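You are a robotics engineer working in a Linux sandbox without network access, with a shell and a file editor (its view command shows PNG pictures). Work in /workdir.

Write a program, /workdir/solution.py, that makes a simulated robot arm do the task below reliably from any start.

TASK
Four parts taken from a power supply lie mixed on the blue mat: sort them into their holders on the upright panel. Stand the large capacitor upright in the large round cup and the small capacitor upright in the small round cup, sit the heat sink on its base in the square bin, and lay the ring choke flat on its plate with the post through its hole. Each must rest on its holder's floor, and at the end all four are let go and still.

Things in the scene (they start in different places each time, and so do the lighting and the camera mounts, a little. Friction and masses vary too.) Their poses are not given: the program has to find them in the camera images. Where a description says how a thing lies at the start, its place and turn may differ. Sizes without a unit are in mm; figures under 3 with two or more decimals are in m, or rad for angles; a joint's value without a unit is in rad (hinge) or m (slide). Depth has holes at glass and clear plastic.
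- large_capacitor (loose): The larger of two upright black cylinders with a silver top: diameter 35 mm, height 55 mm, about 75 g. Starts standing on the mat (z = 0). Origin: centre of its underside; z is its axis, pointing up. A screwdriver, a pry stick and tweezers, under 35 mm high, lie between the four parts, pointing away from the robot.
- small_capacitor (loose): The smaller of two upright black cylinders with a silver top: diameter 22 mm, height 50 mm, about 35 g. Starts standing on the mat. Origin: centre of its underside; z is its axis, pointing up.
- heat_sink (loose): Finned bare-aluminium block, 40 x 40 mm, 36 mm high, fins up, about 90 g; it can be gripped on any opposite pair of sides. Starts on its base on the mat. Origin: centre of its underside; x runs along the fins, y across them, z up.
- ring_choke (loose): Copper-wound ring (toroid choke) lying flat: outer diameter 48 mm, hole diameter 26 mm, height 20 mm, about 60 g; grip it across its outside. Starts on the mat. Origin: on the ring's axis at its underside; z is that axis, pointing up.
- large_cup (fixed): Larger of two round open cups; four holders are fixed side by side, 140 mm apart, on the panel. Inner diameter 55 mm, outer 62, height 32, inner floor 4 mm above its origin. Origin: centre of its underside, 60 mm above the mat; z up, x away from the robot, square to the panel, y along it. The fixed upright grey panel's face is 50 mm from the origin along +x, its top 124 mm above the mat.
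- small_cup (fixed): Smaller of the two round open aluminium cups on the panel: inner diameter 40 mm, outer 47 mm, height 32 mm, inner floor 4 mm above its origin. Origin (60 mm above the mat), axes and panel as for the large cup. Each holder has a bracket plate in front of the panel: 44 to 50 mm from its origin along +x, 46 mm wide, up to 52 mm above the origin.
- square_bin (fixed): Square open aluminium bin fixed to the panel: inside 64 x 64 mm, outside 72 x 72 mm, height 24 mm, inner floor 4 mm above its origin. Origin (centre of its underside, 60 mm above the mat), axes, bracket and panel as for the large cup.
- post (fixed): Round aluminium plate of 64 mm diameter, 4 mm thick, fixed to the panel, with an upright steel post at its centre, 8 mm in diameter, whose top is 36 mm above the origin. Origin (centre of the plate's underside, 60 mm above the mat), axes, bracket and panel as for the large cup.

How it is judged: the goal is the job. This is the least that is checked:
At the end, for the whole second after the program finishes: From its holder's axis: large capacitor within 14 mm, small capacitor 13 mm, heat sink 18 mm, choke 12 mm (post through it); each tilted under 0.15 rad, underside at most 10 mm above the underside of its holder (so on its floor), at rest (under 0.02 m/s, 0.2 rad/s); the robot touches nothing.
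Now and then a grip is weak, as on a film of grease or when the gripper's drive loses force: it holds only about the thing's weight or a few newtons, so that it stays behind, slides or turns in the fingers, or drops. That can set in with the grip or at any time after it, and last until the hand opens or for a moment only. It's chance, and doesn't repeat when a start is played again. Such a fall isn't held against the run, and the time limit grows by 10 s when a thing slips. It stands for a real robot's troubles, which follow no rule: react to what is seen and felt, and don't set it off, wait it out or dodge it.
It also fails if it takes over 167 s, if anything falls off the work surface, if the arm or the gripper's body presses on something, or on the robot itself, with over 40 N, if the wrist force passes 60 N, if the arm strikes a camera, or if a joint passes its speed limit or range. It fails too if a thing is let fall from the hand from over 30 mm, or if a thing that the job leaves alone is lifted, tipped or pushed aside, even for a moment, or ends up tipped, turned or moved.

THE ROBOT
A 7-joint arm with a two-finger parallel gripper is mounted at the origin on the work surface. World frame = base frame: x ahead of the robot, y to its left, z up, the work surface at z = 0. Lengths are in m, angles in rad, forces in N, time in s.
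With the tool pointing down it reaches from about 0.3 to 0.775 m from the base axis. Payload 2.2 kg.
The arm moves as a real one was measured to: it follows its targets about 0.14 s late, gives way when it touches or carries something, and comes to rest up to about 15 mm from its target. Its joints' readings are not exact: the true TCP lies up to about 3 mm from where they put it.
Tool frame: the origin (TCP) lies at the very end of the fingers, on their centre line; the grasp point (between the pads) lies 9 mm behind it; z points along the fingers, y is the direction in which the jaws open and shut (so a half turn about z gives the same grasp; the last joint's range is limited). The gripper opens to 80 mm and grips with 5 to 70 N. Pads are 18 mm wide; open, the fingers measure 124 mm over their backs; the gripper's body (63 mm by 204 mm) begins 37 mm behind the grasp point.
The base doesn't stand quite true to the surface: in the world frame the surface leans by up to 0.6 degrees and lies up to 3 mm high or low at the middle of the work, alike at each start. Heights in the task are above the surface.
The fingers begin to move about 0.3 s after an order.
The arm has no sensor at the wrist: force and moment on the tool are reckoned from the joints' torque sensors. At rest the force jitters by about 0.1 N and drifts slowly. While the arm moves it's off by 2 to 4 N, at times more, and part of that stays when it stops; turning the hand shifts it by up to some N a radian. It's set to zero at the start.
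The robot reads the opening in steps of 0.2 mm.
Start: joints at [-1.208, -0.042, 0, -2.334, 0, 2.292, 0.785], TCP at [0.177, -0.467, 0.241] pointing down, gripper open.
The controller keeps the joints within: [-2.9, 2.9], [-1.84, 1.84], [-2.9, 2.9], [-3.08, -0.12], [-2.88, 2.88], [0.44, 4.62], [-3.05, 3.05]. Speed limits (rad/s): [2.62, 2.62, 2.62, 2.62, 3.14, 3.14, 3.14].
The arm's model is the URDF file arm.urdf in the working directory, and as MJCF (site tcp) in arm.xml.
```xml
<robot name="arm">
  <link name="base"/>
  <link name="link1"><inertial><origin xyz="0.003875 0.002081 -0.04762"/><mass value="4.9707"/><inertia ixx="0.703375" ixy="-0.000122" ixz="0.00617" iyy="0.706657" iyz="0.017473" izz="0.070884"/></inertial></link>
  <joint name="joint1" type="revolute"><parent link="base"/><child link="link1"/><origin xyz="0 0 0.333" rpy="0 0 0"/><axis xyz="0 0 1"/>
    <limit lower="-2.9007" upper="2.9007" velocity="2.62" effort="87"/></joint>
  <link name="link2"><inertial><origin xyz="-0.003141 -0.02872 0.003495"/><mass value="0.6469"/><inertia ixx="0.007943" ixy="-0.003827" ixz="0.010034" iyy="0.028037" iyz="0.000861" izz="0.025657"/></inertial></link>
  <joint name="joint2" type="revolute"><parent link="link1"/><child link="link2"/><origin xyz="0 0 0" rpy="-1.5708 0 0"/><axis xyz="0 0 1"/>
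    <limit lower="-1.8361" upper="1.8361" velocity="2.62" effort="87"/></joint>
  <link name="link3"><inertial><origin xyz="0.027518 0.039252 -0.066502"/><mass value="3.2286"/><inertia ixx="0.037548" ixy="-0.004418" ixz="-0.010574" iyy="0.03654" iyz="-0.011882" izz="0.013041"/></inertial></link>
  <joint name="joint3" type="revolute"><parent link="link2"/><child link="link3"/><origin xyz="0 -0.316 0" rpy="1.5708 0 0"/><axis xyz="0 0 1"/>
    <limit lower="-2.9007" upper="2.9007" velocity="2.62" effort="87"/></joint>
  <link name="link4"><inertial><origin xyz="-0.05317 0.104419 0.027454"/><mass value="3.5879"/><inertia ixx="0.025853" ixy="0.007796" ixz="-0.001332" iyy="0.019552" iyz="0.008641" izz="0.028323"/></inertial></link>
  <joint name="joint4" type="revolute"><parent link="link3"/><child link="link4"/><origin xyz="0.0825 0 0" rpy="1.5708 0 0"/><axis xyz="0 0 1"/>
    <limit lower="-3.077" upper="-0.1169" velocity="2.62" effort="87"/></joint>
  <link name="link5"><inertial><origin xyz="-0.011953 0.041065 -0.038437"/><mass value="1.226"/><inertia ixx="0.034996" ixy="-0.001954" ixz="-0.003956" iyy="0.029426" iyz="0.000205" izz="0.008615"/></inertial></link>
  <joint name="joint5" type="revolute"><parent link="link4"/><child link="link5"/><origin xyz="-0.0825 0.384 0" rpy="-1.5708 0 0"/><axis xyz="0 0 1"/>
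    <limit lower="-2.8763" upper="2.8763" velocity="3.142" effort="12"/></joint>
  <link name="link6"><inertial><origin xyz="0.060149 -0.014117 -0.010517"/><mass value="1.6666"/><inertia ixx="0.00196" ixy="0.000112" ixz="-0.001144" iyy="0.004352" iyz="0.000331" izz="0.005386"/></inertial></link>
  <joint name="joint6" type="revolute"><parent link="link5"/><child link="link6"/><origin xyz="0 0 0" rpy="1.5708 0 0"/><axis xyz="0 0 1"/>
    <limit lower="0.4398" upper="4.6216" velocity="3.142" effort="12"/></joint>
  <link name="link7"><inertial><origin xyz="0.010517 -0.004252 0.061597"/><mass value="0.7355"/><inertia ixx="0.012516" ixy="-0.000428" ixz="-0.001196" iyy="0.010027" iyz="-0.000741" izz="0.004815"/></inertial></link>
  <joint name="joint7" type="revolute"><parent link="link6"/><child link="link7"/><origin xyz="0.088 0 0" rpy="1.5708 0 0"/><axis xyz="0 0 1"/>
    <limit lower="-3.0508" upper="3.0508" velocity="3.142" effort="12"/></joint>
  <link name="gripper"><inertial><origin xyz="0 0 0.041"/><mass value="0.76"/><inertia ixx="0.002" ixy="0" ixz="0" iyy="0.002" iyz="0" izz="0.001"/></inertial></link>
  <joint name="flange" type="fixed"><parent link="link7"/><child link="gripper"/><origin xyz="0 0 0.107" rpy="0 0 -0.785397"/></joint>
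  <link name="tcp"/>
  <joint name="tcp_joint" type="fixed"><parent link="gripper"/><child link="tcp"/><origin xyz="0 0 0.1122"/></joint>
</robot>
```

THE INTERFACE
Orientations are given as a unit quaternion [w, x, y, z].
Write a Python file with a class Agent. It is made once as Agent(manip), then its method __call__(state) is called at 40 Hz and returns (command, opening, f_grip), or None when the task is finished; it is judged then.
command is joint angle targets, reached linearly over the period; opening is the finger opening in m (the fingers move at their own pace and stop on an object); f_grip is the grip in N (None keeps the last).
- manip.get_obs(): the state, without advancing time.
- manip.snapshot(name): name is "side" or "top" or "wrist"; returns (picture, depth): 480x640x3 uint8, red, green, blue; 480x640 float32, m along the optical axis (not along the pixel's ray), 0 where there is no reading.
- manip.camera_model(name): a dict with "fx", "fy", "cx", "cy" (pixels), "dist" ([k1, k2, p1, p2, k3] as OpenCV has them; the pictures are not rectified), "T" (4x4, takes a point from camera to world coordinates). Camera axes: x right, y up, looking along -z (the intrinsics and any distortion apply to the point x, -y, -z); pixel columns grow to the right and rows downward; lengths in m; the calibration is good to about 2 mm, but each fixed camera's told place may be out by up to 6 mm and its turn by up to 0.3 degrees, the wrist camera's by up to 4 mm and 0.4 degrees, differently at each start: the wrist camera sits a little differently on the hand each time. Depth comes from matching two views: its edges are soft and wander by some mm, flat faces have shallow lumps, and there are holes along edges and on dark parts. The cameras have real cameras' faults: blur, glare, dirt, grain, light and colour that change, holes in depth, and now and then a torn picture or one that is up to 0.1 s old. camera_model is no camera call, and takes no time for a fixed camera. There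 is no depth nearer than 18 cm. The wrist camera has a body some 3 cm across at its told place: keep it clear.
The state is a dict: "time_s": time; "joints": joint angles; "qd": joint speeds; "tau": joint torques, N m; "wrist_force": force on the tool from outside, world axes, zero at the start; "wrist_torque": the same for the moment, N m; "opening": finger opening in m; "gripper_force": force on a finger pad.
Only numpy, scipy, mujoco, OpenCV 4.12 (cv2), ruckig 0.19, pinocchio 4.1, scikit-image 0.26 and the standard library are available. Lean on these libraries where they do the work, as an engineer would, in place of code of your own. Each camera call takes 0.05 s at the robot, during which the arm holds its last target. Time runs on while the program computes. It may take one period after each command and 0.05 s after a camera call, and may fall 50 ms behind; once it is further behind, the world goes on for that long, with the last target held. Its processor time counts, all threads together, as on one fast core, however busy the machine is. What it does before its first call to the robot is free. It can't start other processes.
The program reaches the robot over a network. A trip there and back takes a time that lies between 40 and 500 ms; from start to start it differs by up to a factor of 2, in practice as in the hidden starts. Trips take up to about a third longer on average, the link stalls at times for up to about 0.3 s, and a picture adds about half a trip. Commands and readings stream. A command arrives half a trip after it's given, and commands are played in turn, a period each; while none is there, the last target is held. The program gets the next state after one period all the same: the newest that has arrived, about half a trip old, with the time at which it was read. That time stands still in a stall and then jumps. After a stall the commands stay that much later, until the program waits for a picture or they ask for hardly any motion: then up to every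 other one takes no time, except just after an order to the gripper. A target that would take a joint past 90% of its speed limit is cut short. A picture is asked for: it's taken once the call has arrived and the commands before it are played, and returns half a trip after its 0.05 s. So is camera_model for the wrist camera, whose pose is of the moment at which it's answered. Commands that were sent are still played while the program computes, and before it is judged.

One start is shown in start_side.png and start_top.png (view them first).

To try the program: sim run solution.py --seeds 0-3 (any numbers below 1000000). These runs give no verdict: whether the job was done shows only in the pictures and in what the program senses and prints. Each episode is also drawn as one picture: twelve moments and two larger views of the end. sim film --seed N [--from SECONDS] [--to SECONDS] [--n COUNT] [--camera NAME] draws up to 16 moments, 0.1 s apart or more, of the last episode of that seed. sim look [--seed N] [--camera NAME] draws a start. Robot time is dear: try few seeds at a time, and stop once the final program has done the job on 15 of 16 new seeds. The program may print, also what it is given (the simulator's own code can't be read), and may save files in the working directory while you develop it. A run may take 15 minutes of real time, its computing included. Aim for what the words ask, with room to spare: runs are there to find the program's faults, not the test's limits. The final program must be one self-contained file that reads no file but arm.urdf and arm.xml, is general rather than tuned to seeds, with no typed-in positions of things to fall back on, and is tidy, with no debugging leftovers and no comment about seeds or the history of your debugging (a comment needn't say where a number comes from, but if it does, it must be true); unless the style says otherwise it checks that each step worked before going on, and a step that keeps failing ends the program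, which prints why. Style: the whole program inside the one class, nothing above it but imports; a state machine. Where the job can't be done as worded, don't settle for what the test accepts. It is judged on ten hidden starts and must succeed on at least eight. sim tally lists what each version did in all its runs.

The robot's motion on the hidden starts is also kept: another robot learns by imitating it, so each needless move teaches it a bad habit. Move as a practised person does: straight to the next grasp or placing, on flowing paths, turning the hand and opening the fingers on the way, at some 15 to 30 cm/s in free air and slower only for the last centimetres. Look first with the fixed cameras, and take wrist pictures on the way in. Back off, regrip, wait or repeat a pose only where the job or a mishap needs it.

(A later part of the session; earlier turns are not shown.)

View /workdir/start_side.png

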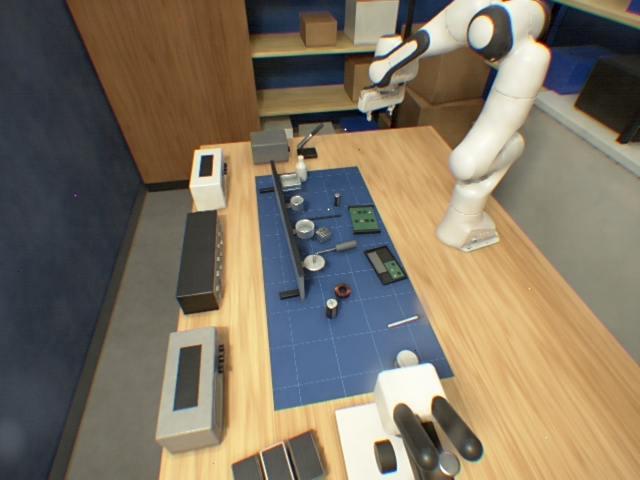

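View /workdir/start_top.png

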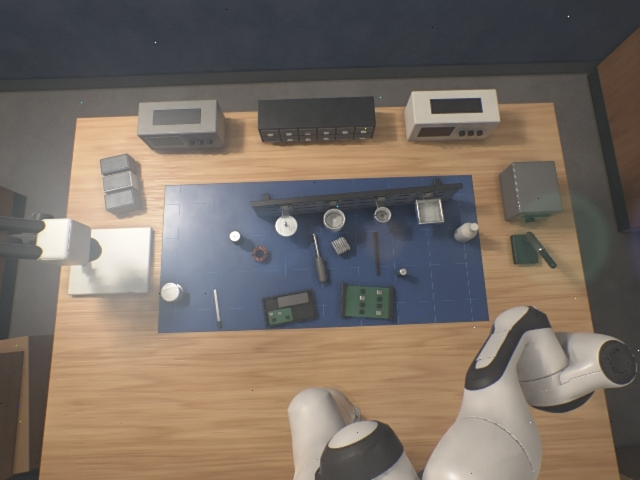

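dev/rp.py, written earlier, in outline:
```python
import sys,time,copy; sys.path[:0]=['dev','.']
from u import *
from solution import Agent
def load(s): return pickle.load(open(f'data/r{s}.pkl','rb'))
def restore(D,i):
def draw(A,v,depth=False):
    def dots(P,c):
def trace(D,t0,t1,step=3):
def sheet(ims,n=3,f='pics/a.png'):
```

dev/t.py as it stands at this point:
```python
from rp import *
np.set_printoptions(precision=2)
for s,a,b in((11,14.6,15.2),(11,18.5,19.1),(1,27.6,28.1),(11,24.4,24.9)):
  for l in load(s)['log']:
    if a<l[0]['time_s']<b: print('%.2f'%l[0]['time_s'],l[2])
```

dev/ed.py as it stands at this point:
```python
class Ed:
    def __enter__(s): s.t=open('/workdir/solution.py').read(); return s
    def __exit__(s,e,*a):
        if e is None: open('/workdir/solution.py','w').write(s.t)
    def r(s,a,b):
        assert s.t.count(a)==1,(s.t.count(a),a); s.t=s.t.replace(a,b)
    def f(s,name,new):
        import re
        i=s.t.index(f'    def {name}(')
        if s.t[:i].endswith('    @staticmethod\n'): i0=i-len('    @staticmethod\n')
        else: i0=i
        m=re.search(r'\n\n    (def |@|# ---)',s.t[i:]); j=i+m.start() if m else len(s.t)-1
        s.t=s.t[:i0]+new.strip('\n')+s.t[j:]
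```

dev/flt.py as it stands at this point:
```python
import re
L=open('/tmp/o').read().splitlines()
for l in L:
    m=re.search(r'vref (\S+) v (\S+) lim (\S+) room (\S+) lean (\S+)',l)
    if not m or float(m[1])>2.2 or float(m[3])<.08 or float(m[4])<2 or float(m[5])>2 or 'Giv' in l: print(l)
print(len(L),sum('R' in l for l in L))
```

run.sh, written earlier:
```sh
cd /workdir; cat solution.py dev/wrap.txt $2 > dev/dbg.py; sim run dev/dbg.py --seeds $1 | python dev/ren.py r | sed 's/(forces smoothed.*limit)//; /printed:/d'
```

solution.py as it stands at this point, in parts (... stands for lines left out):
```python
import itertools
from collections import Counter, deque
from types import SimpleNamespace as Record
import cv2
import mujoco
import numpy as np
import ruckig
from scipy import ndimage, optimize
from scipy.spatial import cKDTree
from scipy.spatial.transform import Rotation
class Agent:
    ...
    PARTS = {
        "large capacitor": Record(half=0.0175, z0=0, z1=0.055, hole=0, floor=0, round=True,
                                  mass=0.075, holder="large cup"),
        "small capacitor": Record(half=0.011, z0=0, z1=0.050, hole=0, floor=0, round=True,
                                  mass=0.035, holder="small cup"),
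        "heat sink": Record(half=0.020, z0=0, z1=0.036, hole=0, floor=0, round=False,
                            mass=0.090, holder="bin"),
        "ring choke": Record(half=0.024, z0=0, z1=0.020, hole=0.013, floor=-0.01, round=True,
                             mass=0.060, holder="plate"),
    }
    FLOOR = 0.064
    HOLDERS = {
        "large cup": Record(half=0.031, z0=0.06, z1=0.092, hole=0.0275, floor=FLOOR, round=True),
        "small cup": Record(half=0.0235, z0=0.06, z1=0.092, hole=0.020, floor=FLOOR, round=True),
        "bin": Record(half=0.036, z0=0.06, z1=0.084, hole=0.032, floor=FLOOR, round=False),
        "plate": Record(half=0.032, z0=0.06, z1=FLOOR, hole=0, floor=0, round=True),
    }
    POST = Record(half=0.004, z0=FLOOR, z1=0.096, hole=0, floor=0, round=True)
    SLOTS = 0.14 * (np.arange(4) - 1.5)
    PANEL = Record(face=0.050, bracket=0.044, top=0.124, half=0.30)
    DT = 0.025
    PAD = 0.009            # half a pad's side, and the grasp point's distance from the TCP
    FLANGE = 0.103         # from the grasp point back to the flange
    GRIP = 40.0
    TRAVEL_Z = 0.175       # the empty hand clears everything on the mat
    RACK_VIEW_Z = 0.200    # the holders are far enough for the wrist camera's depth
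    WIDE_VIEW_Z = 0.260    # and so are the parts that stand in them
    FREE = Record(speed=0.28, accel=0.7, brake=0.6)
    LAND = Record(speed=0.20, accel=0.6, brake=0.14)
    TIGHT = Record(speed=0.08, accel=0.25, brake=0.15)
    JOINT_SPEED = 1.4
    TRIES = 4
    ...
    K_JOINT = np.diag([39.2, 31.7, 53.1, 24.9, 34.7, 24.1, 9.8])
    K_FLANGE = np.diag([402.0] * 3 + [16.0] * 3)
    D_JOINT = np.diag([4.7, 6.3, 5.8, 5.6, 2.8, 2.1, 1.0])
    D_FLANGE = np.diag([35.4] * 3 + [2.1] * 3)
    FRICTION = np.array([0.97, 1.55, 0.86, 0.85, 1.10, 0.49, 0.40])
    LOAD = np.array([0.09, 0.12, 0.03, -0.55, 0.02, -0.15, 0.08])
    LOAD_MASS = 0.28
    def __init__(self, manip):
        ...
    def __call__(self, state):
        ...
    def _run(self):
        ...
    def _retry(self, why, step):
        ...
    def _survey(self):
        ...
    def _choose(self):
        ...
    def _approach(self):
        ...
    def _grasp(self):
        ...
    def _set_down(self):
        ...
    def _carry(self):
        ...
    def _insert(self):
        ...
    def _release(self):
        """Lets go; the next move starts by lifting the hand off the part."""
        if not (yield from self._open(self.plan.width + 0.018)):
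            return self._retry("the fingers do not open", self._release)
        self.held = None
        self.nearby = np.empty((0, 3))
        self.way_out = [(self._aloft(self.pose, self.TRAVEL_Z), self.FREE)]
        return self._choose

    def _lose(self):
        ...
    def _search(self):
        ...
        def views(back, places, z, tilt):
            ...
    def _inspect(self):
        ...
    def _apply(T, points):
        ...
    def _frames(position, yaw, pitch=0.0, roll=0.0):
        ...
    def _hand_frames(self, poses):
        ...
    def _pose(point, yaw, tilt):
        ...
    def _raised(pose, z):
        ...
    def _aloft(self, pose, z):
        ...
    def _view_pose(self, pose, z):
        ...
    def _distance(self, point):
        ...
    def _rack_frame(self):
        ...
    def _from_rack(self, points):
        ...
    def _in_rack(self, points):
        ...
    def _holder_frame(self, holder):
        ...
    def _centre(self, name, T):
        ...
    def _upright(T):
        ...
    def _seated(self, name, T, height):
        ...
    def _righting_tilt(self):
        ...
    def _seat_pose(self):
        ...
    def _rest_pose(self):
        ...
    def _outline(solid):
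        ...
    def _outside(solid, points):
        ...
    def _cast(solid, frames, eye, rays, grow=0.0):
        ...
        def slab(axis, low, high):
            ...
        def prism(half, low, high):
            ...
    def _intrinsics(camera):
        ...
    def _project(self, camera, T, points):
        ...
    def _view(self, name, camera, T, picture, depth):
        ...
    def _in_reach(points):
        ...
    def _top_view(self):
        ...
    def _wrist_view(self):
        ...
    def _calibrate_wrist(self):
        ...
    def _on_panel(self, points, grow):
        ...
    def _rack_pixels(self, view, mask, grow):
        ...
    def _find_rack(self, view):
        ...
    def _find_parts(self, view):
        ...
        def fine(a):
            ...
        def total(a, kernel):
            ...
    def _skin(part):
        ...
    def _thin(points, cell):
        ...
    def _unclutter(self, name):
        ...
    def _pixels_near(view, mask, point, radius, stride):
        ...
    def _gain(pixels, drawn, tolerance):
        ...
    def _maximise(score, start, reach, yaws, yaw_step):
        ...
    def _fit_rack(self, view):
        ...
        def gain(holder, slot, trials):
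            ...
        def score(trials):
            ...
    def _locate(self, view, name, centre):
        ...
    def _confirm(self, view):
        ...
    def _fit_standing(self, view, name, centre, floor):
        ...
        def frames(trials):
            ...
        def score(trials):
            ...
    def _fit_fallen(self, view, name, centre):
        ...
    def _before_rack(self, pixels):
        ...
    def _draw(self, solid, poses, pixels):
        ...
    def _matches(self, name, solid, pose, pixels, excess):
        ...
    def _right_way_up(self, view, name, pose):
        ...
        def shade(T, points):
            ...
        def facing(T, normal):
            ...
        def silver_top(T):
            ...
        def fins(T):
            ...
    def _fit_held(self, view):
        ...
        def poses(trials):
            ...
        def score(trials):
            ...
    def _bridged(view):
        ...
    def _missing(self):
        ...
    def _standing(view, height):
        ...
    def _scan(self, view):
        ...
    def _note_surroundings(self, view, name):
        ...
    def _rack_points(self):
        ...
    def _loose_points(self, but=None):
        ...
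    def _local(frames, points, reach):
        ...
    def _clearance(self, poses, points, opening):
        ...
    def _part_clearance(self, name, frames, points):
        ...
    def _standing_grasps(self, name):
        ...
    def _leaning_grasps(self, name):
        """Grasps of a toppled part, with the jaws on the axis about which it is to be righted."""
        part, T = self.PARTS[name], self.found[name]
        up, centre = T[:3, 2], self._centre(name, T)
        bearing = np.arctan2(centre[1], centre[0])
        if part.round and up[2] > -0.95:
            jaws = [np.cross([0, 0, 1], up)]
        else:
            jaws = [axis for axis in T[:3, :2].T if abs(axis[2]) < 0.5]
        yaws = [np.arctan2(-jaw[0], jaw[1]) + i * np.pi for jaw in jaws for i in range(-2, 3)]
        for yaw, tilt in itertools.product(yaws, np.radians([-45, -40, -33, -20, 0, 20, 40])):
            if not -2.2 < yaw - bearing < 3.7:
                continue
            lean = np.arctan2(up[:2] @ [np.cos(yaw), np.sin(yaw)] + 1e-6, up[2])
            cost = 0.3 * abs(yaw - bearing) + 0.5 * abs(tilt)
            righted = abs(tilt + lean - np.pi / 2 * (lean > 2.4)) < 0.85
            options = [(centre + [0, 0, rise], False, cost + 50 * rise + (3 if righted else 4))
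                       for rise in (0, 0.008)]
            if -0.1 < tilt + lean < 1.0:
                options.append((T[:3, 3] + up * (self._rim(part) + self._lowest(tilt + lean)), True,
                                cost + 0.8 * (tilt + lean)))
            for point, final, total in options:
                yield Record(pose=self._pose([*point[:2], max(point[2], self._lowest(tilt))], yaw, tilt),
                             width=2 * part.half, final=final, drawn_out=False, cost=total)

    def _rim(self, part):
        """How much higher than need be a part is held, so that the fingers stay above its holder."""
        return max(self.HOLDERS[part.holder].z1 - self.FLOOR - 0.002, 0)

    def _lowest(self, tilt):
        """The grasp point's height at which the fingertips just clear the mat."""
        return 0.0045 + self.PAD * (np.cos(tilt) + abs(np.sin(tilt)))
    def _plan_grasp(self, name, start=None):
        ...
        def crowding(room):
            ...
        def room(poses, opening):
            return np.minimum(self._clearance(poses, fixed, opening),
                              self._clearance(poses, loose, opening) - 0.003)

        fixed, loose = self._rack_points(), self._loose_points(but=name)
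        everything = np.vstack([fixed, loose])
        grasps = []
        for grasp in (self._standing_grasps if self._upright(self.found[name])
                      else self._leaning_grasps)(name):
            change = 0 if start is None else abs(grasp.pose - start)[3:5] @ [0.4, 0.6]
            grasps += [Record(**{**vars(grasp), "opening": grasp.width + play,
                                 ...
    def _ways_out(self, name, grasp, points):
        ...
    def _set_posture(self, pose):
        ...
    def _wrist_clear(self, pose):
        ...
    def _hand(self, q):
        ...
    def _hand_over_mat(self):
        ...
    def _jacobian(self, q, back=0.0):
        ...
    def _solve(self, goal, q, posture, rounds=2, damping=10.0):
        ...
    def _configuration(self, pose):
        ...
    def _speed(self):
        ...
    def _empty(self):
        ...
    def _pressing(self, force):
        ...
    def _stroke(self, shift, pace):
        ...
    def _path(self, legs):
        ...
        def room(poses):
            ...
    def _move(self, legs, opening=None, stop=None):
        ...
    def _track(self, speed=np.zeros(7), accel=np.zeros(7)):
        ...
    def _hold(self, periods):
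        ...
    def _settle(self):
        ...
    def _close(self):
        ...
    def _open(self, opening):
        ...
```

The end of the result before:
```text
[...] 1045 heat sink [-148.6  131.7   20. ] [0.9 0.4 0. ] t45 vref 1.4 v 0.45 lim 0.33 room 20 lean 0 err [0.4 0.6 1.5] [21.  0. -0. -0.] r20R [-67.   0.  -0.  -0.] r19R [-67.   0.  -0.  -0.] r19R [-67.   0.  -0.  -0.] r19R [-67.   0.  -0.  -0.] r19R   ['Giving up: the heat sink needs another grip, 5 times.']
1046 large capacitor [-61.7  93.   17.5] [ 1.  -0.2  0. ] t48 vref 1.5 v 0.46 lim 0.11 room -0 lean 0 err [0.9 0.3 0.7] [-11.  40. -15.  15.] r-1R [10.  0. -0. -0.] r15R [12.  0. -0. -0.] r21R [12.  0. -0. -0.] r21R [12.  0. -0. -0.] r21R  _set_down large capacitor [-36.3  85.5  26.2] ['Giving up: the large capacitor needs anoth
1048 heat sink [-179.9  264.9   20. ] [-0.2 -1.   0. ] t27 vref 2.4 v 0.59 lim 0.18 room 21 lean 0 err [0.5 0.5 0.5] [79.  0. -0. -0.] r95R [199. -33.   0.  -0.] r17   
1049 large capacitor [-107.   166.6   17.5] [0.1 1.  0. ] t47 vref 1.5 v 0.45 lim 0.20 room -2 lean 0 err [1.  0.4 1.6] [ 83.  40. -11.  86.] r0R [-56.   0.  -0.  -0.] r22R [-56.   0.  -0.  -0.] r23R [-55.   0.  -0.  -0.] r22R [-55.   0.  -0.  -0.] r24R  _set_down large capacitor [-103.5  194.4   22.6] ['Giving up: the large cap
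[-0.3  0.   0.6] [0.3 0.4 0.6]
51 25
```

```bash
cd /workdir; cat > dev/t.py <<'E'
from rp import *
D=load(19);A,v=restore(D,0);A.clutter=np.empty((0,3))
for yaw in range(-120,220,30):
    o=[]
    for r in(.42,.5):
        p=A._pose([r,0,.017],np.radians(yaw),np.radians(-40));o.append((A._set_posture(p),np.degrees(p[5:])))
    print(yaw,o)
n='small capacitor';A.found={n:A._frames([.42,0,.011],.1,np.pi/2)};A.rack[0]=.65;A.nearby=A.clutter
for g in A._leaning_grasps(n):
    if g.final: print(g.pose*[1e3,1e3,1e3,57,57,1,1],g.cost,A._clearance([g.pose],A._rack_points(),.04),A._set_posture(g.pose),[w[0] for w in A._ways_out(n,g,A._rack_points())])
E
python dev/t.py
```

```text
-120 [(False, array([-2.4, 98. ])), (False, array([-5.7, 92.3]))]
-90 [(False, array([ 60.1, 147.2])), (True, array([40.8, 22.7]))]
-60 [(True, array([18.5, 25.8])), (True, array([17.7, 22.2]))]
-30 [(True, array([ 7.9, 12.3])), (True, array([ 7.8, 11. ]))]
0 [(True, array([-0., -0.])), (True, array([-0., -0.]))]
30 [(True, array([ -7.9, -12.3])), (True, array([ -7.8, -11. ]))]
60 [(True, array([-18.5, -25.8])), (True, array([-17.7, -22.2]))]
90 [(False, array([ -60.1, -147.2])), (True, array([-40.8, -22.7]))]
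120 [(False, array([  2.4, -98. ])), (False, array([  5.7, -92.3]))]
150 [(False, array([   2. , -137.1])), (False, array([   1.5, -130.6]))]
180 [(True, array([ 0., -0.])), (True, array([-0.,  0.]))]
210 [(False, array([ -2. , 137.1])), (False, array([ -1.5, 130.6]))]
[463.    4.3  17.2   5.7 -44.8   0.    0. ] 1.0493345720249296 [0.] True [0.0]
[463.    4.3  17.2   5.7 -39.8   0.    0. ] 1.0755145108048445 [0.] True [0.0]
[462.7   4.3  16.9   5.7 -32.8   0.    0. ] 1.1121664250967254 [0.] True [0.0]
```

```bash
cd /workdir; cat > dev/e.py <<'E'
from ed import Ed
with Ed() as e:
    e.f('_aloft','''
    def _aloft(self, pose, z):
        """The pose raised into free air, leaning less where the arm would fold up or stretch out."""
        pose = self._raised(pose, z)
        inward = np.cos(pose[3] - np.arctan2(pose[1], pose[0]))
        while abs(pose[4] * inward) > 0.3:
            lean = pose[4] * inward
            wrist = np.hypot(*pose[:2]) - 0.21 * np.sin(lean) - 0.088 * np.cos(lean) * np.cos(pose[6])
            if lean > 0 and wrist > 0.27:
                break
            pose[4] *= 0.97
        return pose
''')
    e.r("for forearm in (0, 2.0 * side):","for forearm in (0, 1.2 * side, 2.0 * side):")
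    e.r("camera = np.maximum(np.maximum(abs(x - cx), abs(y - cy)), abs(z - cz)) - 0.026","camera = np.sqrt((x - cx) ** 2 + (y - cy) ** 2 + (z - cz) ** 2) - 0.029")
    e.r("[-45, -40, -33, -20, 0, 20, 40]","[-39, -31, -15, 0, 20, 35, 50]")
    e.r("cost = 0.3 * abs(yaw - bearing) + 0.5 * abs(tilt)","cost = 0.3 * abs(yaw - bearing) + 0.5 * abs(tilt)")
    e.r('''            righted = abs(tilt + lean - np.pi / 2 * (lean > 2.4)) < 0.85
''','''            righted = abs(self._rest_lean(tilt + lean)) < abs(lean) - 0.3
''')
    e.r("(3 if righted else 4)","(3 if righted else self.SHIFT_COST)")
    e.r("if -0.1 < tilt + lean < 1.0:","if -0.1 < tilt + lean < 1.05:")
    e.r("    TRIES = 4\n","    SHIFT_COST = 8.0       # of a grasp that can only shift a toppled part, not right it\n    TRIES = 4\n")
    e.f('_rest_pose','''
    @staticmethod
    def _rest_lean(righting_tilt):
        """The least number of quarter turns from upright at which a held part can be put down."""
        leans = np.array([0, 1, -1, 2, -2]) * np.pi / 2
        return leans[np.argmax(abs(righting_tilt - leans - 0.06) < 0.85)]

    def _rest_pose(self):
        """A hand pose that puts the held part on a free spot, where it can be gripped better."""
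        name, lean = self.name, self._rest_lean(self._righting_tilt())
        tilt = self._righting_tilt() - lean
        points = np.vstack([self._rack_points(), self._loose_points()])
        spots = self._from_rack(list(itertools.product(np.arange(-0.26, -0.11, 0.02),
                                                       np.arange(-0.36, 0.37, 0.02), [0])))[:, :2]
        spots = spots[np.linalg.norm(spots, axis=1) > 0.41]
        merit = (np.minimum(cKDTree(points[:, :2]).query(spots)[0], 0.08)
                 - 0.1 * np.linalg.norm(spots - self.plan.pose[:2], axis=1))
        for _ in range(6):
            spot = spots[merit.argmax()]
            merit[np.linalg.norm(spots - spot, axis=1) < 0.05] = -1
            yaws = np.arctan2(spot[1], spot[0]) + np.pi / 4 * np.arange(-2, 5)
            for yaw in sorted(yaws, key=lambda yaw: abs(yaw - self.pose[3])):
                pose = self._pose([0, 0, 0], yaw, tilt)
                outline = self._apply(self._hand_frames(pose) @ self.held, self.outlines[name])
                pose[:2] = spot - outline[:, :2].mean(0)
                pose[2] = max(-outline[:, 2].min() - 0.001, self._lowest(tilt) - 0.002)
                hand = self._hand_frames([pose])
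                room = min(self._clearance([pose], points, self.plan.width + 0.018)[0],
                           self._part_clearance(name, hand @ self.held, points)[0])
                if room > 0.012 and (hand[0] @ self.wrist["T"])[2, 3] > 0.034 and self._set_posture(pose):
                    self.found[name] = hand[0] @ self.held
                    then = self._plan_grasp(name)
                    del self.found[name]
                    if then and then.cost < self.SHIFT_COST - 2:
                        return pose
        return None
''')
    e.r('''    def _stroke(self, shift, pace):
        """A jerk-limited straight stroke from rest to rest, as the shift made at each period."""
''','''    def _stroke(self, start, goal, pace):
        """A jerk-limited stroke from rest to rest, as the shift made at each period.

        It is straight, unless it has to bow outwards to keep the arm from folding up.
        """
        shift, middle = goal - start, self._pose([*(start + goal)[:2] / 2, 0], 0, 0)
        radius = np.minimum(np.linalg.norm([start[:2], goal[:2]], axis=1), 0.49).mean()
        bow = middle * max((radius - 0.015) / np.linalg.norm(middle) - 1, 0)
''')
    e.r('''        return np.array([profile.at_time(t)[0] for t in times[1:]]) / length * shift''','''        done = np.array([profile.at_time(t)[0] for t in times[1:]]) / length
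        return done * shift + 4 * done * (1 - done) * bow''')
    e.r("self._stroke(goal - path[-1], pace)","self._stroke(path[-1], goal, pace)")
E
python dev/e.py; export OMP_NUM_THREADS=1;  python dev/loc.py 'range(1000,1050)' > /tmp/o;python dev/flt.py | cut -c1-330; python dev/loc.py 'range(0,300)' > /tmp/o;python dev/flt.py | cut -c1-300
```

```text
1000 small capacitor [-97.3 -17.4  11. ] [-0.3 -1.   0. ] t4 vref 0.7 v 0.25 lim 0.22 room 90 lean 0 err [0. 0. 0.]    ['Giving up: there is no room to grasp the small capacitor, 5 times.']
1005 large capacitor [ -41.8 -127.6   17.5] [0.6 0.8 0. ] t4 vref 0.6 v 0.24 lim 0.30 room 105 lean 0 err [0. 0. 0.]    ['Giving up: there is no room to grasp the large capacitor, 5 times.']
1022 large capacitor [-43.9  53.9  17.5] [0.6 0.8 0. ] t5 vref 0.6 v 0.23 lim 0.40 room 86 lean 0 err [0. 0. 0.]    ['Giving up: there is no room to grasp the large capacitor, 5 times.']
1027 heat sink [-31.4 -84.4  36. ] [-0. -0. -1.] t4 vref 0.6 v 0.24 lim 0.30 room 94 lean 0 err [0. 0. 0.]    ['Giving up: there is no room to grasp the heat sink, 5 times.']
1028 small capacitor [-32.4 -34.1  11. ] [0.5 0.8 0. ] t5 vref 0.6 v 0.23 lim 0.37 room 110 lean 0 err [0. 0. 0.]    ['Giving up: there is no room to grasp the small capacitor, 5 times.']
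1031 heat sink [-38.4  97.3  36. ] [ 0.  0. -1.] t5 vref 0.6 v 0.24 lim 0.47 room 113 lean 0 err [0. 0. 0.]    ['Giving up: there is no room to grasp the heat sink, 5 times.']
1033 heat sink [-51.6 252.4  20. ] [0.7 0.7 0. ] t6 vref 0.7 v 0.27 lim 0.47 room 108 lean 0 err [0. 0. 0.]    ['Giving up: there is no room to grasp the heat sink, 5 times.']
1039 heat sink [-118.3   32.3   20. ] [-0.1  1.   0. ] t14 vref 1.5 v 0.45 lim 0.59 room -1 lean 0 err [0.5 0.5 1.2] [ 94. -39. -31. -26.] r-0  _grasp heat sink [-123.1   67.1   28.6] 
1040 heat sink [-67.1 127.   36. ] [ 0.  0. -1.] t5 vref 0.7 v 0.28 lim 0.22 room 119 lean 0 err [0. 0. 0.]    ['Giving up: there is no room to grasp the heat sink, 5 times.']
1042 small capacitor [-100.6   20.9   11. ] [0.8 0.6 0. ] t26 vref 1.6 v 0.53 lim 0.17 room 1 lean 0 err [0.3 1.5 1.1] [ 37.  50.  23. -38.] r2R [ 46. -31. -12. -17.] r3  _set_down small capacitor [-80.5  36.6  32.2] 
1046 large capacitor [-61.7  93.   17.5] [ 1.  -0.2  0. ] t26 vref 1.5 v 0.46 lim 0.21 room 1 lean 0 err [1.1 0.9 1. ] [-11.  50.  -9.  22.] r1R [ 59. -31. -12. -15.] r23  _set_down large capacitor [-39.   86.8  21.5] 
1049 large capacitor [-107.   166.6   17.5] [0.1 1.  0. ] t24 vref 1.5 v 0.46 lim 0.47 room 0 lean 0 err [0.5 0.5 1. ] [83. 35.  3. 75.] r2R [ 67. -31. -11. -15.] r31  _set_down large capacitor [-103.8  194.2   29. ] 
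[-0.4 -0.   0.5] [0.4 0.5 0.7]
51 21
11  t49 vref 1.6 v 0.62 lim 0.15 room 6 lean 0 err [0.5 0.6 1.8] [-25.  50. -18.  39.] r3R   ['Giving up: cannot find the small capacitor.']
19  t40 vref 1.0 v 0.37 lim 0.17 room 15 lean 0 err [0.7 1.2 1. ]    ['Giving up: cannot find the ring choke.']
75 heat sink [-72.   98.6   0. ]  t20 vref 2.8 v 0.64 lim 0.31 room 26 lean 0 err [1.8 0.2 1.2] [ 1. 28. -8.  4.] r14R [-28.   0.  -0.  -0.] r39   
91 heat sink [ -7.6 191.6   0. ]  t20 vref 1.6 v 0.66 lim 0.28 room 1 lean 0 err [0.5 0.3 1.3] [ -5.  50. -36.  25.] r0R [26. 15. -1. -0.] r25  _set_down heat sink [-17.1 191.2  26.4] 
95 small capacitor [  -7.4 -164.3    0. ]  t21 vref 1.5 v 0.47 lim 0.25 room -1 lean 0 err [0.9 0.8 2.1] [-5. 50.  3. -8.] r-2R [15.  0. -0. -0.] r13  _grasp small capacitor [ -17.3 -164.1   30.5] 
170 ring choke [ -3.5 215.5   0. ]  t5 vref 0.6 v 0.24 lim 0.42 room 108 lean 0 err [0. 0. 0.]    ['Giving up: there is no room to grasp the ring choke, 5 times.']
231 large capacitor [ -11.  -207.3    0. ]  t12 vref 1.5 v 0.46 lim 0.26 room 1 lean 0 err [1.1 0.7 0.3] [ -5.  50.   5. -11.] r5  _grasp large capacitor [ -16.  -206.7   42.9] 
246 heat sink [-57.9 169.7   0. ]  t21 vref 3.0 v 0.75 lim 0.48 room 18 lean 0 err [1.4 1.4 1.9] [ -2.  28. -24.   2.] r17R [-25.   0.  -0.  -0.] r58   
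248 heat sink [ -23.  -273.2    0. ]  t22 vref 3.3 v 0.76 lim 0.53 room 12 lean 0 err [1.2 0.9 1.6] [23. 28. 38.  1.] r12R [-21.   0.  -0.  -0.] r23   
[-0.4 -0.   0.4] [0.5 0.7 0.9]
301 51
```

```bash
cd /workdir; cat > dev/e.py <<'E'
from ed import Ed
with Ed() as e:
    e.r('''final=final, drawn_out=False, cost=total)
''','''final=final, drawn_out=False, cost=total)
        if centre[2] < 0.03 and self._in_rack(centre)[0] > -0.11:
            # Too near the rack for those, it can still be drawn out askew.
            outline = self._apply(T, self.outlines[name])
            for yaw, tilt in itertools.product(self.rack[2] + np.radians([-20, -10, 0, 10, 20]), (0.5, 0.87)):
                yield Record(pose=self._pose([*centre[:2], self._lowest(tilt)], yaw, tilt),
                             width=np.ptp(outline[:, :2] @ [-np.sin(yaw), np.cos(yaw)]),
                             final=False, drawn_out=True, cost=self.SHIFT_COST + 1 + tilt)
''')
    e.r('"opening": grasp.width + play,','"opening": min(grasp.width + play, 0.08),')
    e.r('self._open(self.plan.width + 0.018)','self._open(min(self.state["opening"] + 0.018, 0.08))')
E
python dev/e.py; cat > dev/drop.txt <<'E'

_B2=Agent
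class Agent(_B2):
    dropped=set(); n=0
    def __call__(s,st):
        r=super().__call__(st)
        if r is None: return r
        s.n=s.n+1 if s.cur=='_carry' else 0
        if s.n==1: s.at=int(np.random.default_rng(int(st['time_s']*1000)).integers(25,62))
        if s.n and s.name not in s.dropped and s.n>=s.at:
            if s.n>=s.at+2: s.dropped.add(s.name); print('DROP',s.name,s._in_rack(s.pose[:3])*1e3)
            return r[0],s.plan.width+.005,r[2]
        return r
E
sed -i "s/'cost %.1f room %.0f'/s.found[s.name][:3,2],s.last_fit,'cost %.1f room %.0f'/" dev/wrap.txt; bash dev/run.sh 9 dev/drop.txt; bash dev/run.sh 17 dev/drop.txt
```

```text
seed 9: ran (91.47 s, 2.61 s of it while the program computed)
  peaks : {'wrist_N': 2.96, 'joint_speed': 0.54}
      3.6 _approach ring choke [-159.8  -86.7    0. ] [0. 0. 1.] (503, 0.81, 0.0) cost 0.4 room 15 [33.3  0.  -0.  -0. ] [0. 0. 0.] 
      6.5 _grasp err [-0.4 -0.2  0.5] open 47.3 F 40
    DROP ring choke [-31.2  39.8 202.3]
    10.0 s: the ring choke slipped out of the fingers.
     12.4 _approach ring choke [16.2 67.9 85.7] [ 1.  0. -0.] (144, 0.74, 0.02) cost 11.5 room 7 [ 0.9 50.   0.3 -0.5] [0. 0. 0.] REGRIP
     15.5 _grasp err [-0.2  0.2  0.9] open 47.3 F 40
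    19.8 s: the ring choke needs another grip.
     23.3 _approach heat sink [-216.    62.7    0. ] [0. 0. 1.] (623, 0.97, 0.01) cost 0.2 room 18 [33.1  0.  -0.  -0. ] [0. 0. 0.] 
     25.8 _grasp err [-0.4 -1.1  0.7] open 39.8 F 40
    DROP heat sink [-157.7  102.6  197.3]
    28.8 s: the heat sink slipped out of the fingers.
     30.6 _approach small capacitor [-110.6   48.6    0. ] [0. 0. 1.] (167, 0.83, 0.02) cost 0.0 room 29 [ 3.3  0.  -0.  -0. ] [0. 0. 0.] 
     33.2 _grasp err [-0.4  0.1  0.8] open 21.2 F 40
    DROP small capacitor [-54.2 -12.1 200. ]
    36.2 s: the small capacitor slipped out of the fingers.
     38.0 _approach small capacitor [ -81.2 -155.5   11.1] [ 0.1  1.  -0. ] (103, 0.95, 0.0) cost 11.8 room 6 [-96.7   0.   -0.   -0. ] [0. 0. 0.] REGRIP
     41.9 _grasp err [-0.4  0.1  1. ] open 20.0 F 39
    45.1 s: the small capacitor needs another grip.
     49.2 _approach small capacitor [-102.2 -316.7   11.1] [-0.6 -0.8 -0. ] (214, 0.92, 0.0) cost 8.9 room 30 [53.6  0.  -0.  -0. ] [0. 0. 0.] REGRIP
     52.7 _grasp err [0.1 0.5 1.3] open 21.2 F 40
    57.1 s: the small capacitor needs another grip.
     61.5 _approach small capacitor [-184.8 -209.7   11. ] [ 0.2 -1.   0. ] (191, 0.96, 0.01) cost 9.2 room 26 [101.8 -15.  -18.4  -5.6] [0. 0. 0.] REGRIP
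     65.4 _grasp err [-0.4  0.1  0.6] open 21.2 F 40
    69.1 s: the small capacitor needs another grip.
     72.9 _approach small capacitor [-263.7 -205.3   11.1] [1.  0.2 0. ] (141, 0.98, 0.0) cost 3.0 room 10 [  9.8 -31.  -10.3 -13.1] [0. 0. 0.] 
     77.3 _grasp err [-0.4  0.   1.1] open 20.3 F 40
     82.1 _insert err [ 0.  -0.5  3.1] open 20.3 F 40 dFz 1.4 rack [652.7 -63.   53.6] mat 3.0 [0.  2.5 2.8] [-16.3 -60. ]
     85.3 _approach ring choke [-172.4  -32.1   24. ] [-0.8 -0.6 -0. ] (195, 0.9, 0.03) cost 5.4 room 18 [ 33.8  50.   -0.3 112.2] [0. 0. 0.] REGRIP
     90.0 _grasp err [-0.3  0.3  1. ] open 47.3 F 40
    Giving up: there is nowhere to put the ring choke down.
seed 9 drawn, picture: /workdir/pics/film_38_9.png
1 run
9
  weak ['_carry', 8.33, 8.57] [10.6  0.   0.   0.   0.   0.   0.   0.   0.   0.   0. ] [47.7 49.  50.1 51.2 50.5 49.6 47.3 45.9 42.9 40.6 38.8]
  weak ['_carry', 27.18, 27.62] [21.5  0.   0.   0.   0.   0.   0.   0.   0.   0.   0.   0.   0.   0.   0.   0.   0.   0. ] [39.9 41.3 42.9 43.4 42.6 41.2 39.3 37.1 34.9 32.4 30.1 27.6 25.1 22.6 20.1 17.6 16.1 12.6]
  weak ['_carry', 34.67, 34.99] [0. 0. 0. 0. 0. 0. 0. 0. 0. 0. 0. 0. 0. 0.] [22.3 23.4 25.1 24.8 23.6 21.8 19.8 17.6 15.3 13.7 10.5  8.7  5.5  3.3]
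seed 17: ran (45.05 s, 2.5 s of it while the program computed)
  peaks : {'wrist_N': 24.74, 'joint_speed': 0.46}
      2.9 _approach ring choke [-252.1 -336.9    0. ] [0. 0. 1.] (508, 0.81, 0.0) cost 0.0 room 32 [-1.2  0.  -0.  -0. ] [0. 0. 0.] 
      5.5 _grasp err [0.  0.5 0.6] open 47.3 F 40
    DROP ring choke [-249.4 -334.1  128.6]
    7.6 s: the ring choke slipped out of the fingers.
      9.6 _approach heat sink [-111.3  -36.8    0. ] [0. 0. 1.] (482, 0.9, 0.0) cost 0.2 room 29 [26.6  0.  -0.  -0. ] [0. 0. 0.] 
     12.3 _grasp err [-0.5 -1.   0.9] open 39.8 F 40
    DROP heat sink [ -26.5 -169.9  201.3]
    15.8 s: the heat sink slipped out of the fingers.
     15.8 _approach heat sink [  -6.4 -197.9   58. ] [-0. -0.  1.] (230, 0.96, 0.03) cost 9.8 room 3 [-4.9  0.  -0.  -0. ] [0. 0. 0.] 
     19.5 _grasp err [-0.   1.7  0.5] open 43.8 F 40
     22.7 _insert err [-0.8 -0.4  1. ] open 40.6 F 39 dFz 1.0 rack [625.3 -27.1 -31.3] mat 0.0 [-0.4 -0.6 -1.1] [-70.8 -89. ]
     25.3 _approach ring choke [-126.3 -421.9   59. ] [0.4 0.9 0.3] (254, 0.65, 0.3) cost 50.2 room 3 [ 66.  -31.  -29.3 -21.4] [0. 0. 0.] 
     28.4 _grasp err [-0.6  0.1  0.7] open 43.2 F 39
    33.5 s: the ring choke did not go into its holder.
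     33.5 _insert err [-0.  -0.7 32.2] open 43.2 F 39 dFz 18.5 rack [621.7 -29.6 -32.5] mat 1.6 [ 2.4 -2.4 52.8] [-606.1 -989. ]
    36.1 s: the ring choke did not go into its holder.
     36.1 _insert err [ 4.2 -0.3 33. ] open 43.1 F 39 dFz 21.3 rack [622.2 -26.5 -27.7] mat 0.5 [ 2.5 -2.9  0.9] [-585.5 -591. ]
    38.6 s: the ring choke did not go into its holder.
     38.6 _insert err [ 2.5 -0.2 29. ] open 42.9 F 39 dFz 19.3 rack [622.2 -26.5 -24.1] mat 0.5 [ 0.  -0.5  0. ] [-554.5 -556. ]
    41.2 s: the ring choke did not go into its holder.
     41.2 _insert err [ 2.2  0.3 28.7] open 42.9 F 39 dFz 21.8 rack [622.2 -26.5 -24.1] mat 0.4 [ 0.  -0.5  0. ] [-542.5 -544. ]
    Giving up: the ring choke did not go into its holder, 5 times.
     43.6 _insert err [ 2.  -0.  28.5] open 42.9 F 39 dFz 22.4 rack [621.7 -26.5 -25.3] mat 0.5 [ 0.  -0.5  0. ] [-548.5 -550. ]
seed 17 drawn, picture: /workdir/pics/film_39_17.png
1 run
17
  weak ['_carry', 5.64, 7.17] [30.   6.7  6.7  6.7  6.7  6.7  6.7  6.7  0.   0.   0. ] [47.3 47.6 47.6 47.6 47.6 47.6 47.6 47.6 50.5 38.8 23.2]
  weak ['_carry', 14.04, 14.29] [0.3 0.  0.  0.  0.  0.  0.  0.  0.  0.  0. ] [40.6 42.  43.2 43.2 42.3 41.2 38.5 37.1 34.2 31.7 29.3]
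```

```bash
cd /workdir; cat > dev/t.py <<'E'
from rp import *
ims=[]
for s in (9,17):
  D=load(s)
  for i,V in enumerate(D['views']):
    A,v=restore(D,i)
    if V['cur']=='_lose' or (V['cur']=='_approach' and A.name in A.fallen) or (s==17 and i in(4,6)):
        if V['cur']=='_lose': A._scan(v)
        im=draw(A,v);cv2.putText(im,f'{s} {i} {V["cur"]} {A.name}',(5,460),0,.8,(0,255,255),2);ims.append(im)
sheet(ims)
E
python dev/t.py
```

View /workdir/pics/a.png

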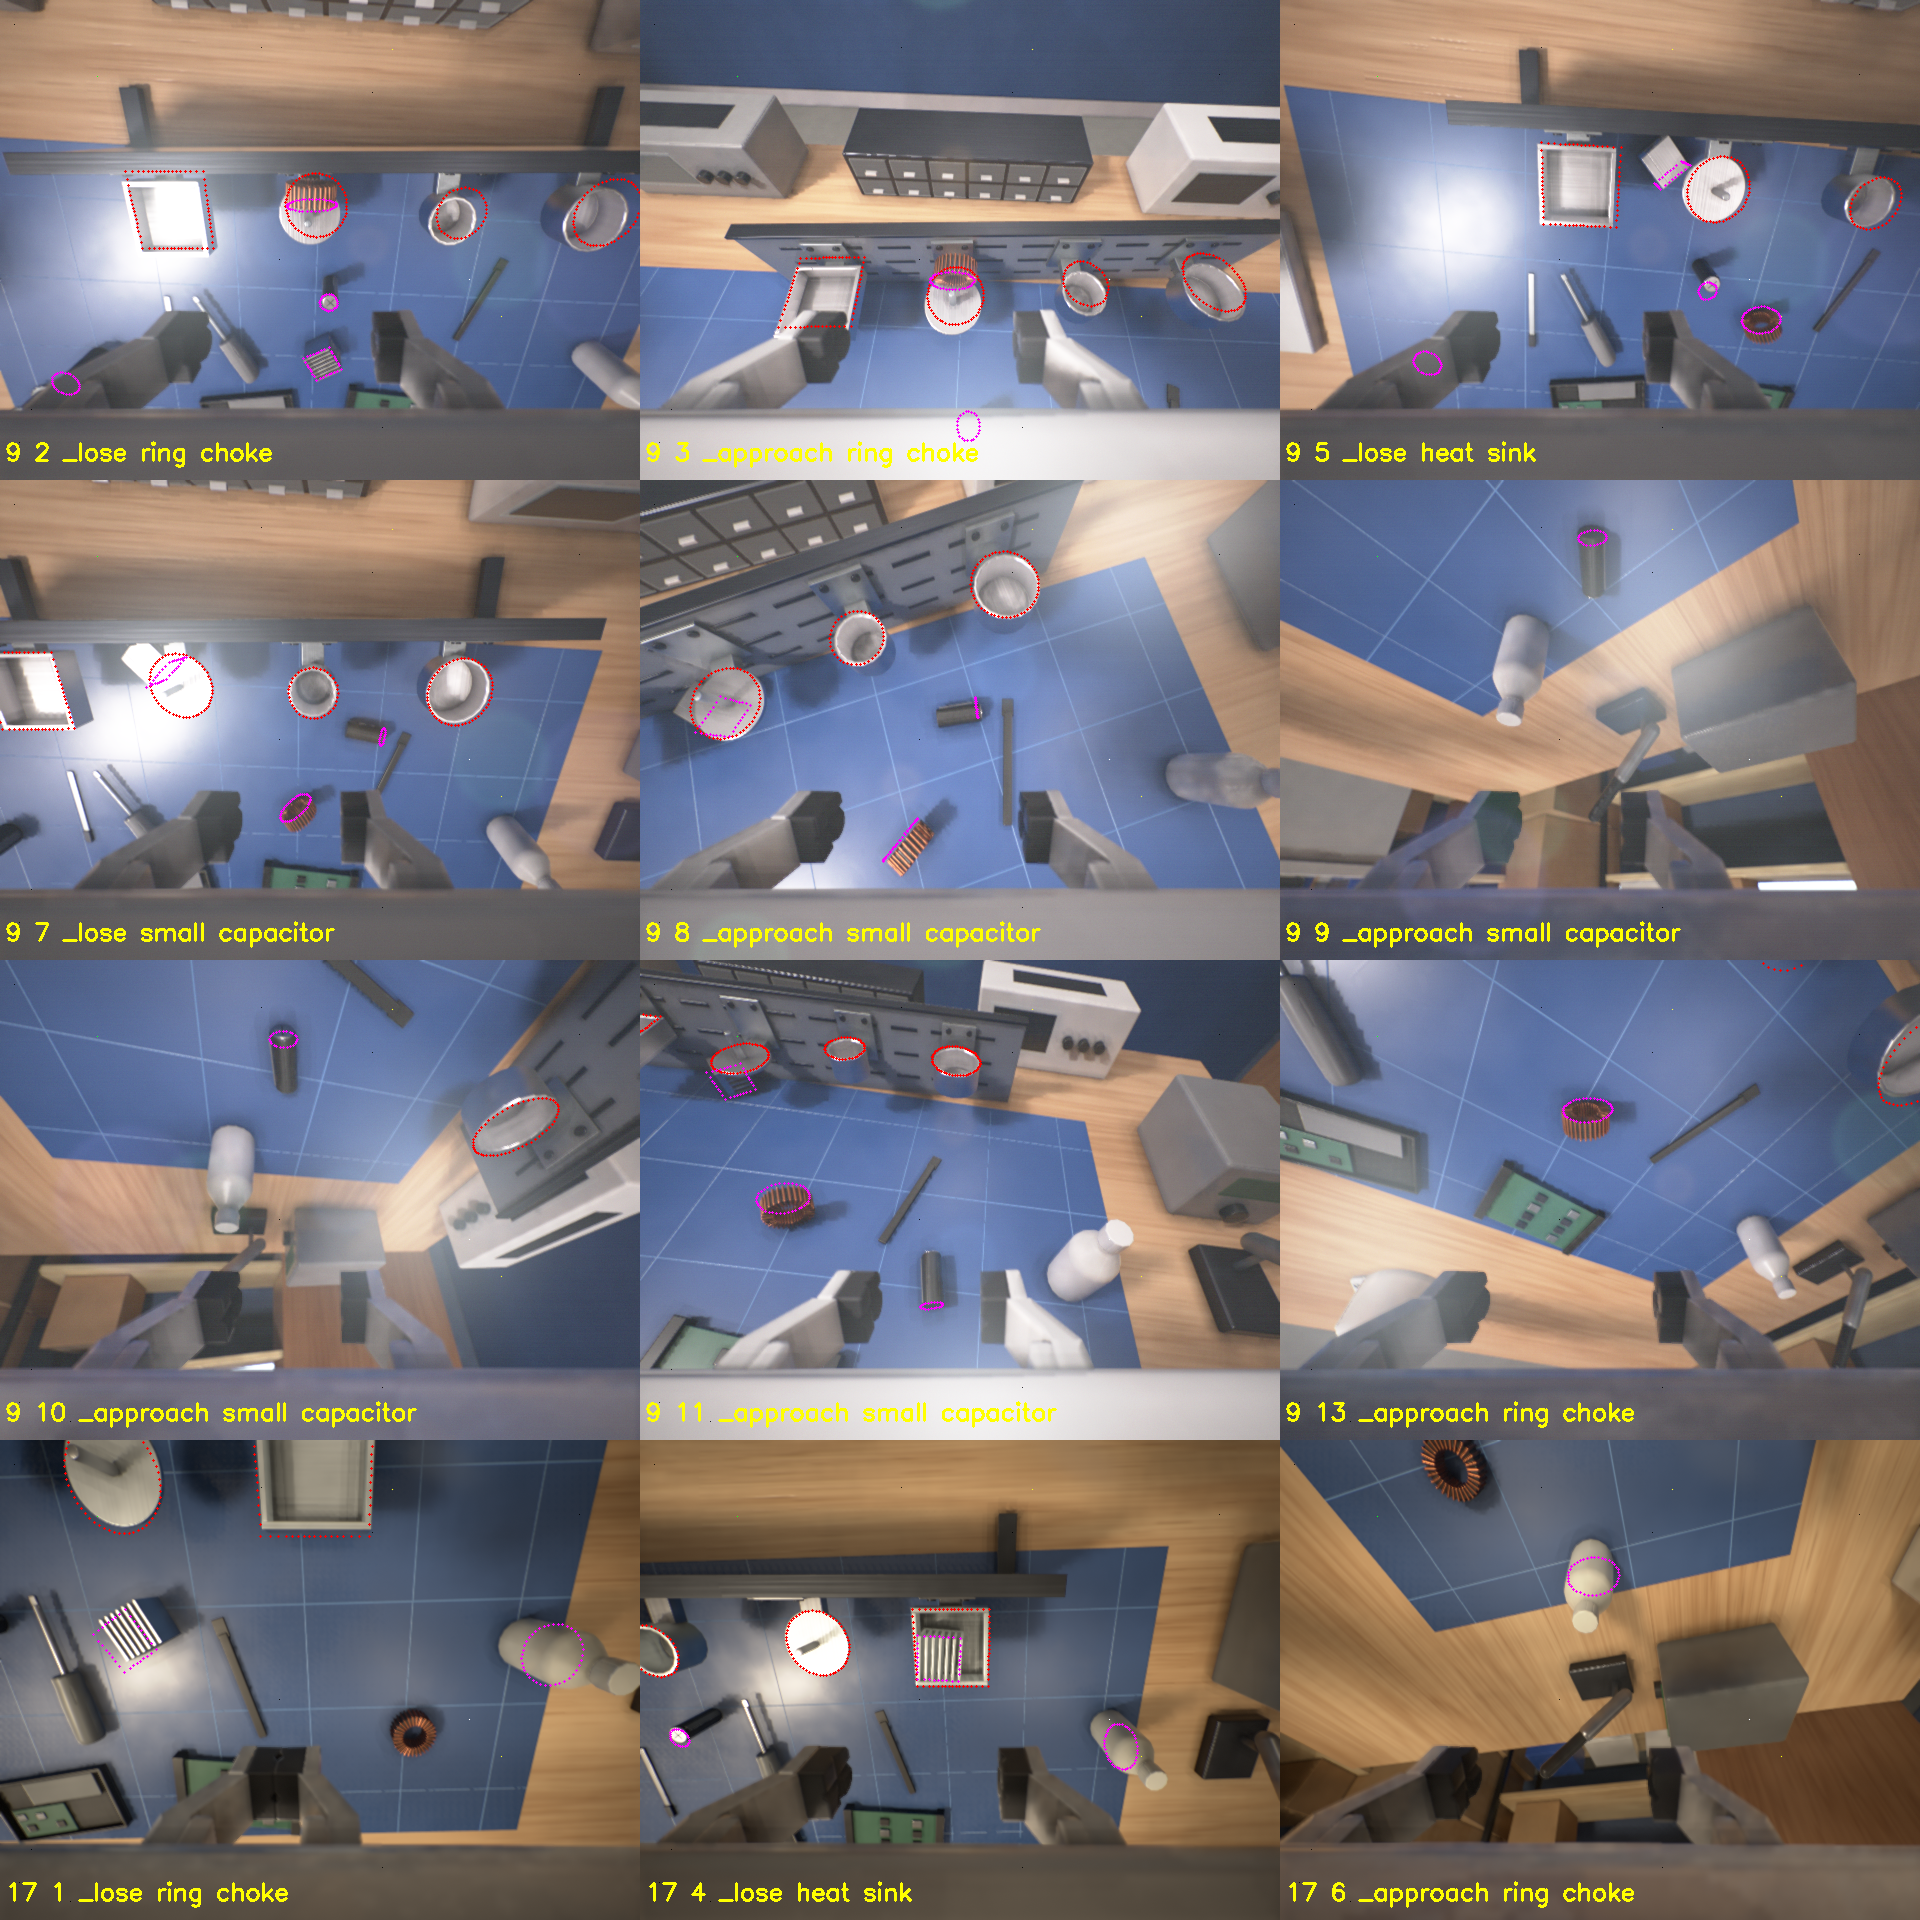

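```bash
cd /workdir; cat > dev/t.py <<'E'
from rp import *
ims=[];D=load(9)
for n,ii in (('small capacitor',(7,8,9,10,11,12)),('heat sink',(5,6,7,11))):
  for i in ii:
    A,v=restore(D,i)
    if D['views'][i]['cur']=='_lose': A._scan(v)
    u,w=A._project(v.camera,v.T,A._centre(n,A.found[n])[None])[0] if n in A.found else (290,320)
    im=cv2.getRectSubPix(v.picture[...,::-1].copy(),(96,96) if n in A.found else (200,200),(float(u),float(w)))
    ims.append(cv2.resize(im,(384,384),interpolation=cv2.INTER_CUBIC))
sheet(ims,5)
E
python dev/t.py; sim film --seed 9 --from 50.5 --to 77.5 --n 12 --camera wrist
```

View /workdir/pics/a.png

```text
picture: /workdir/pics/part_2_9.png
```

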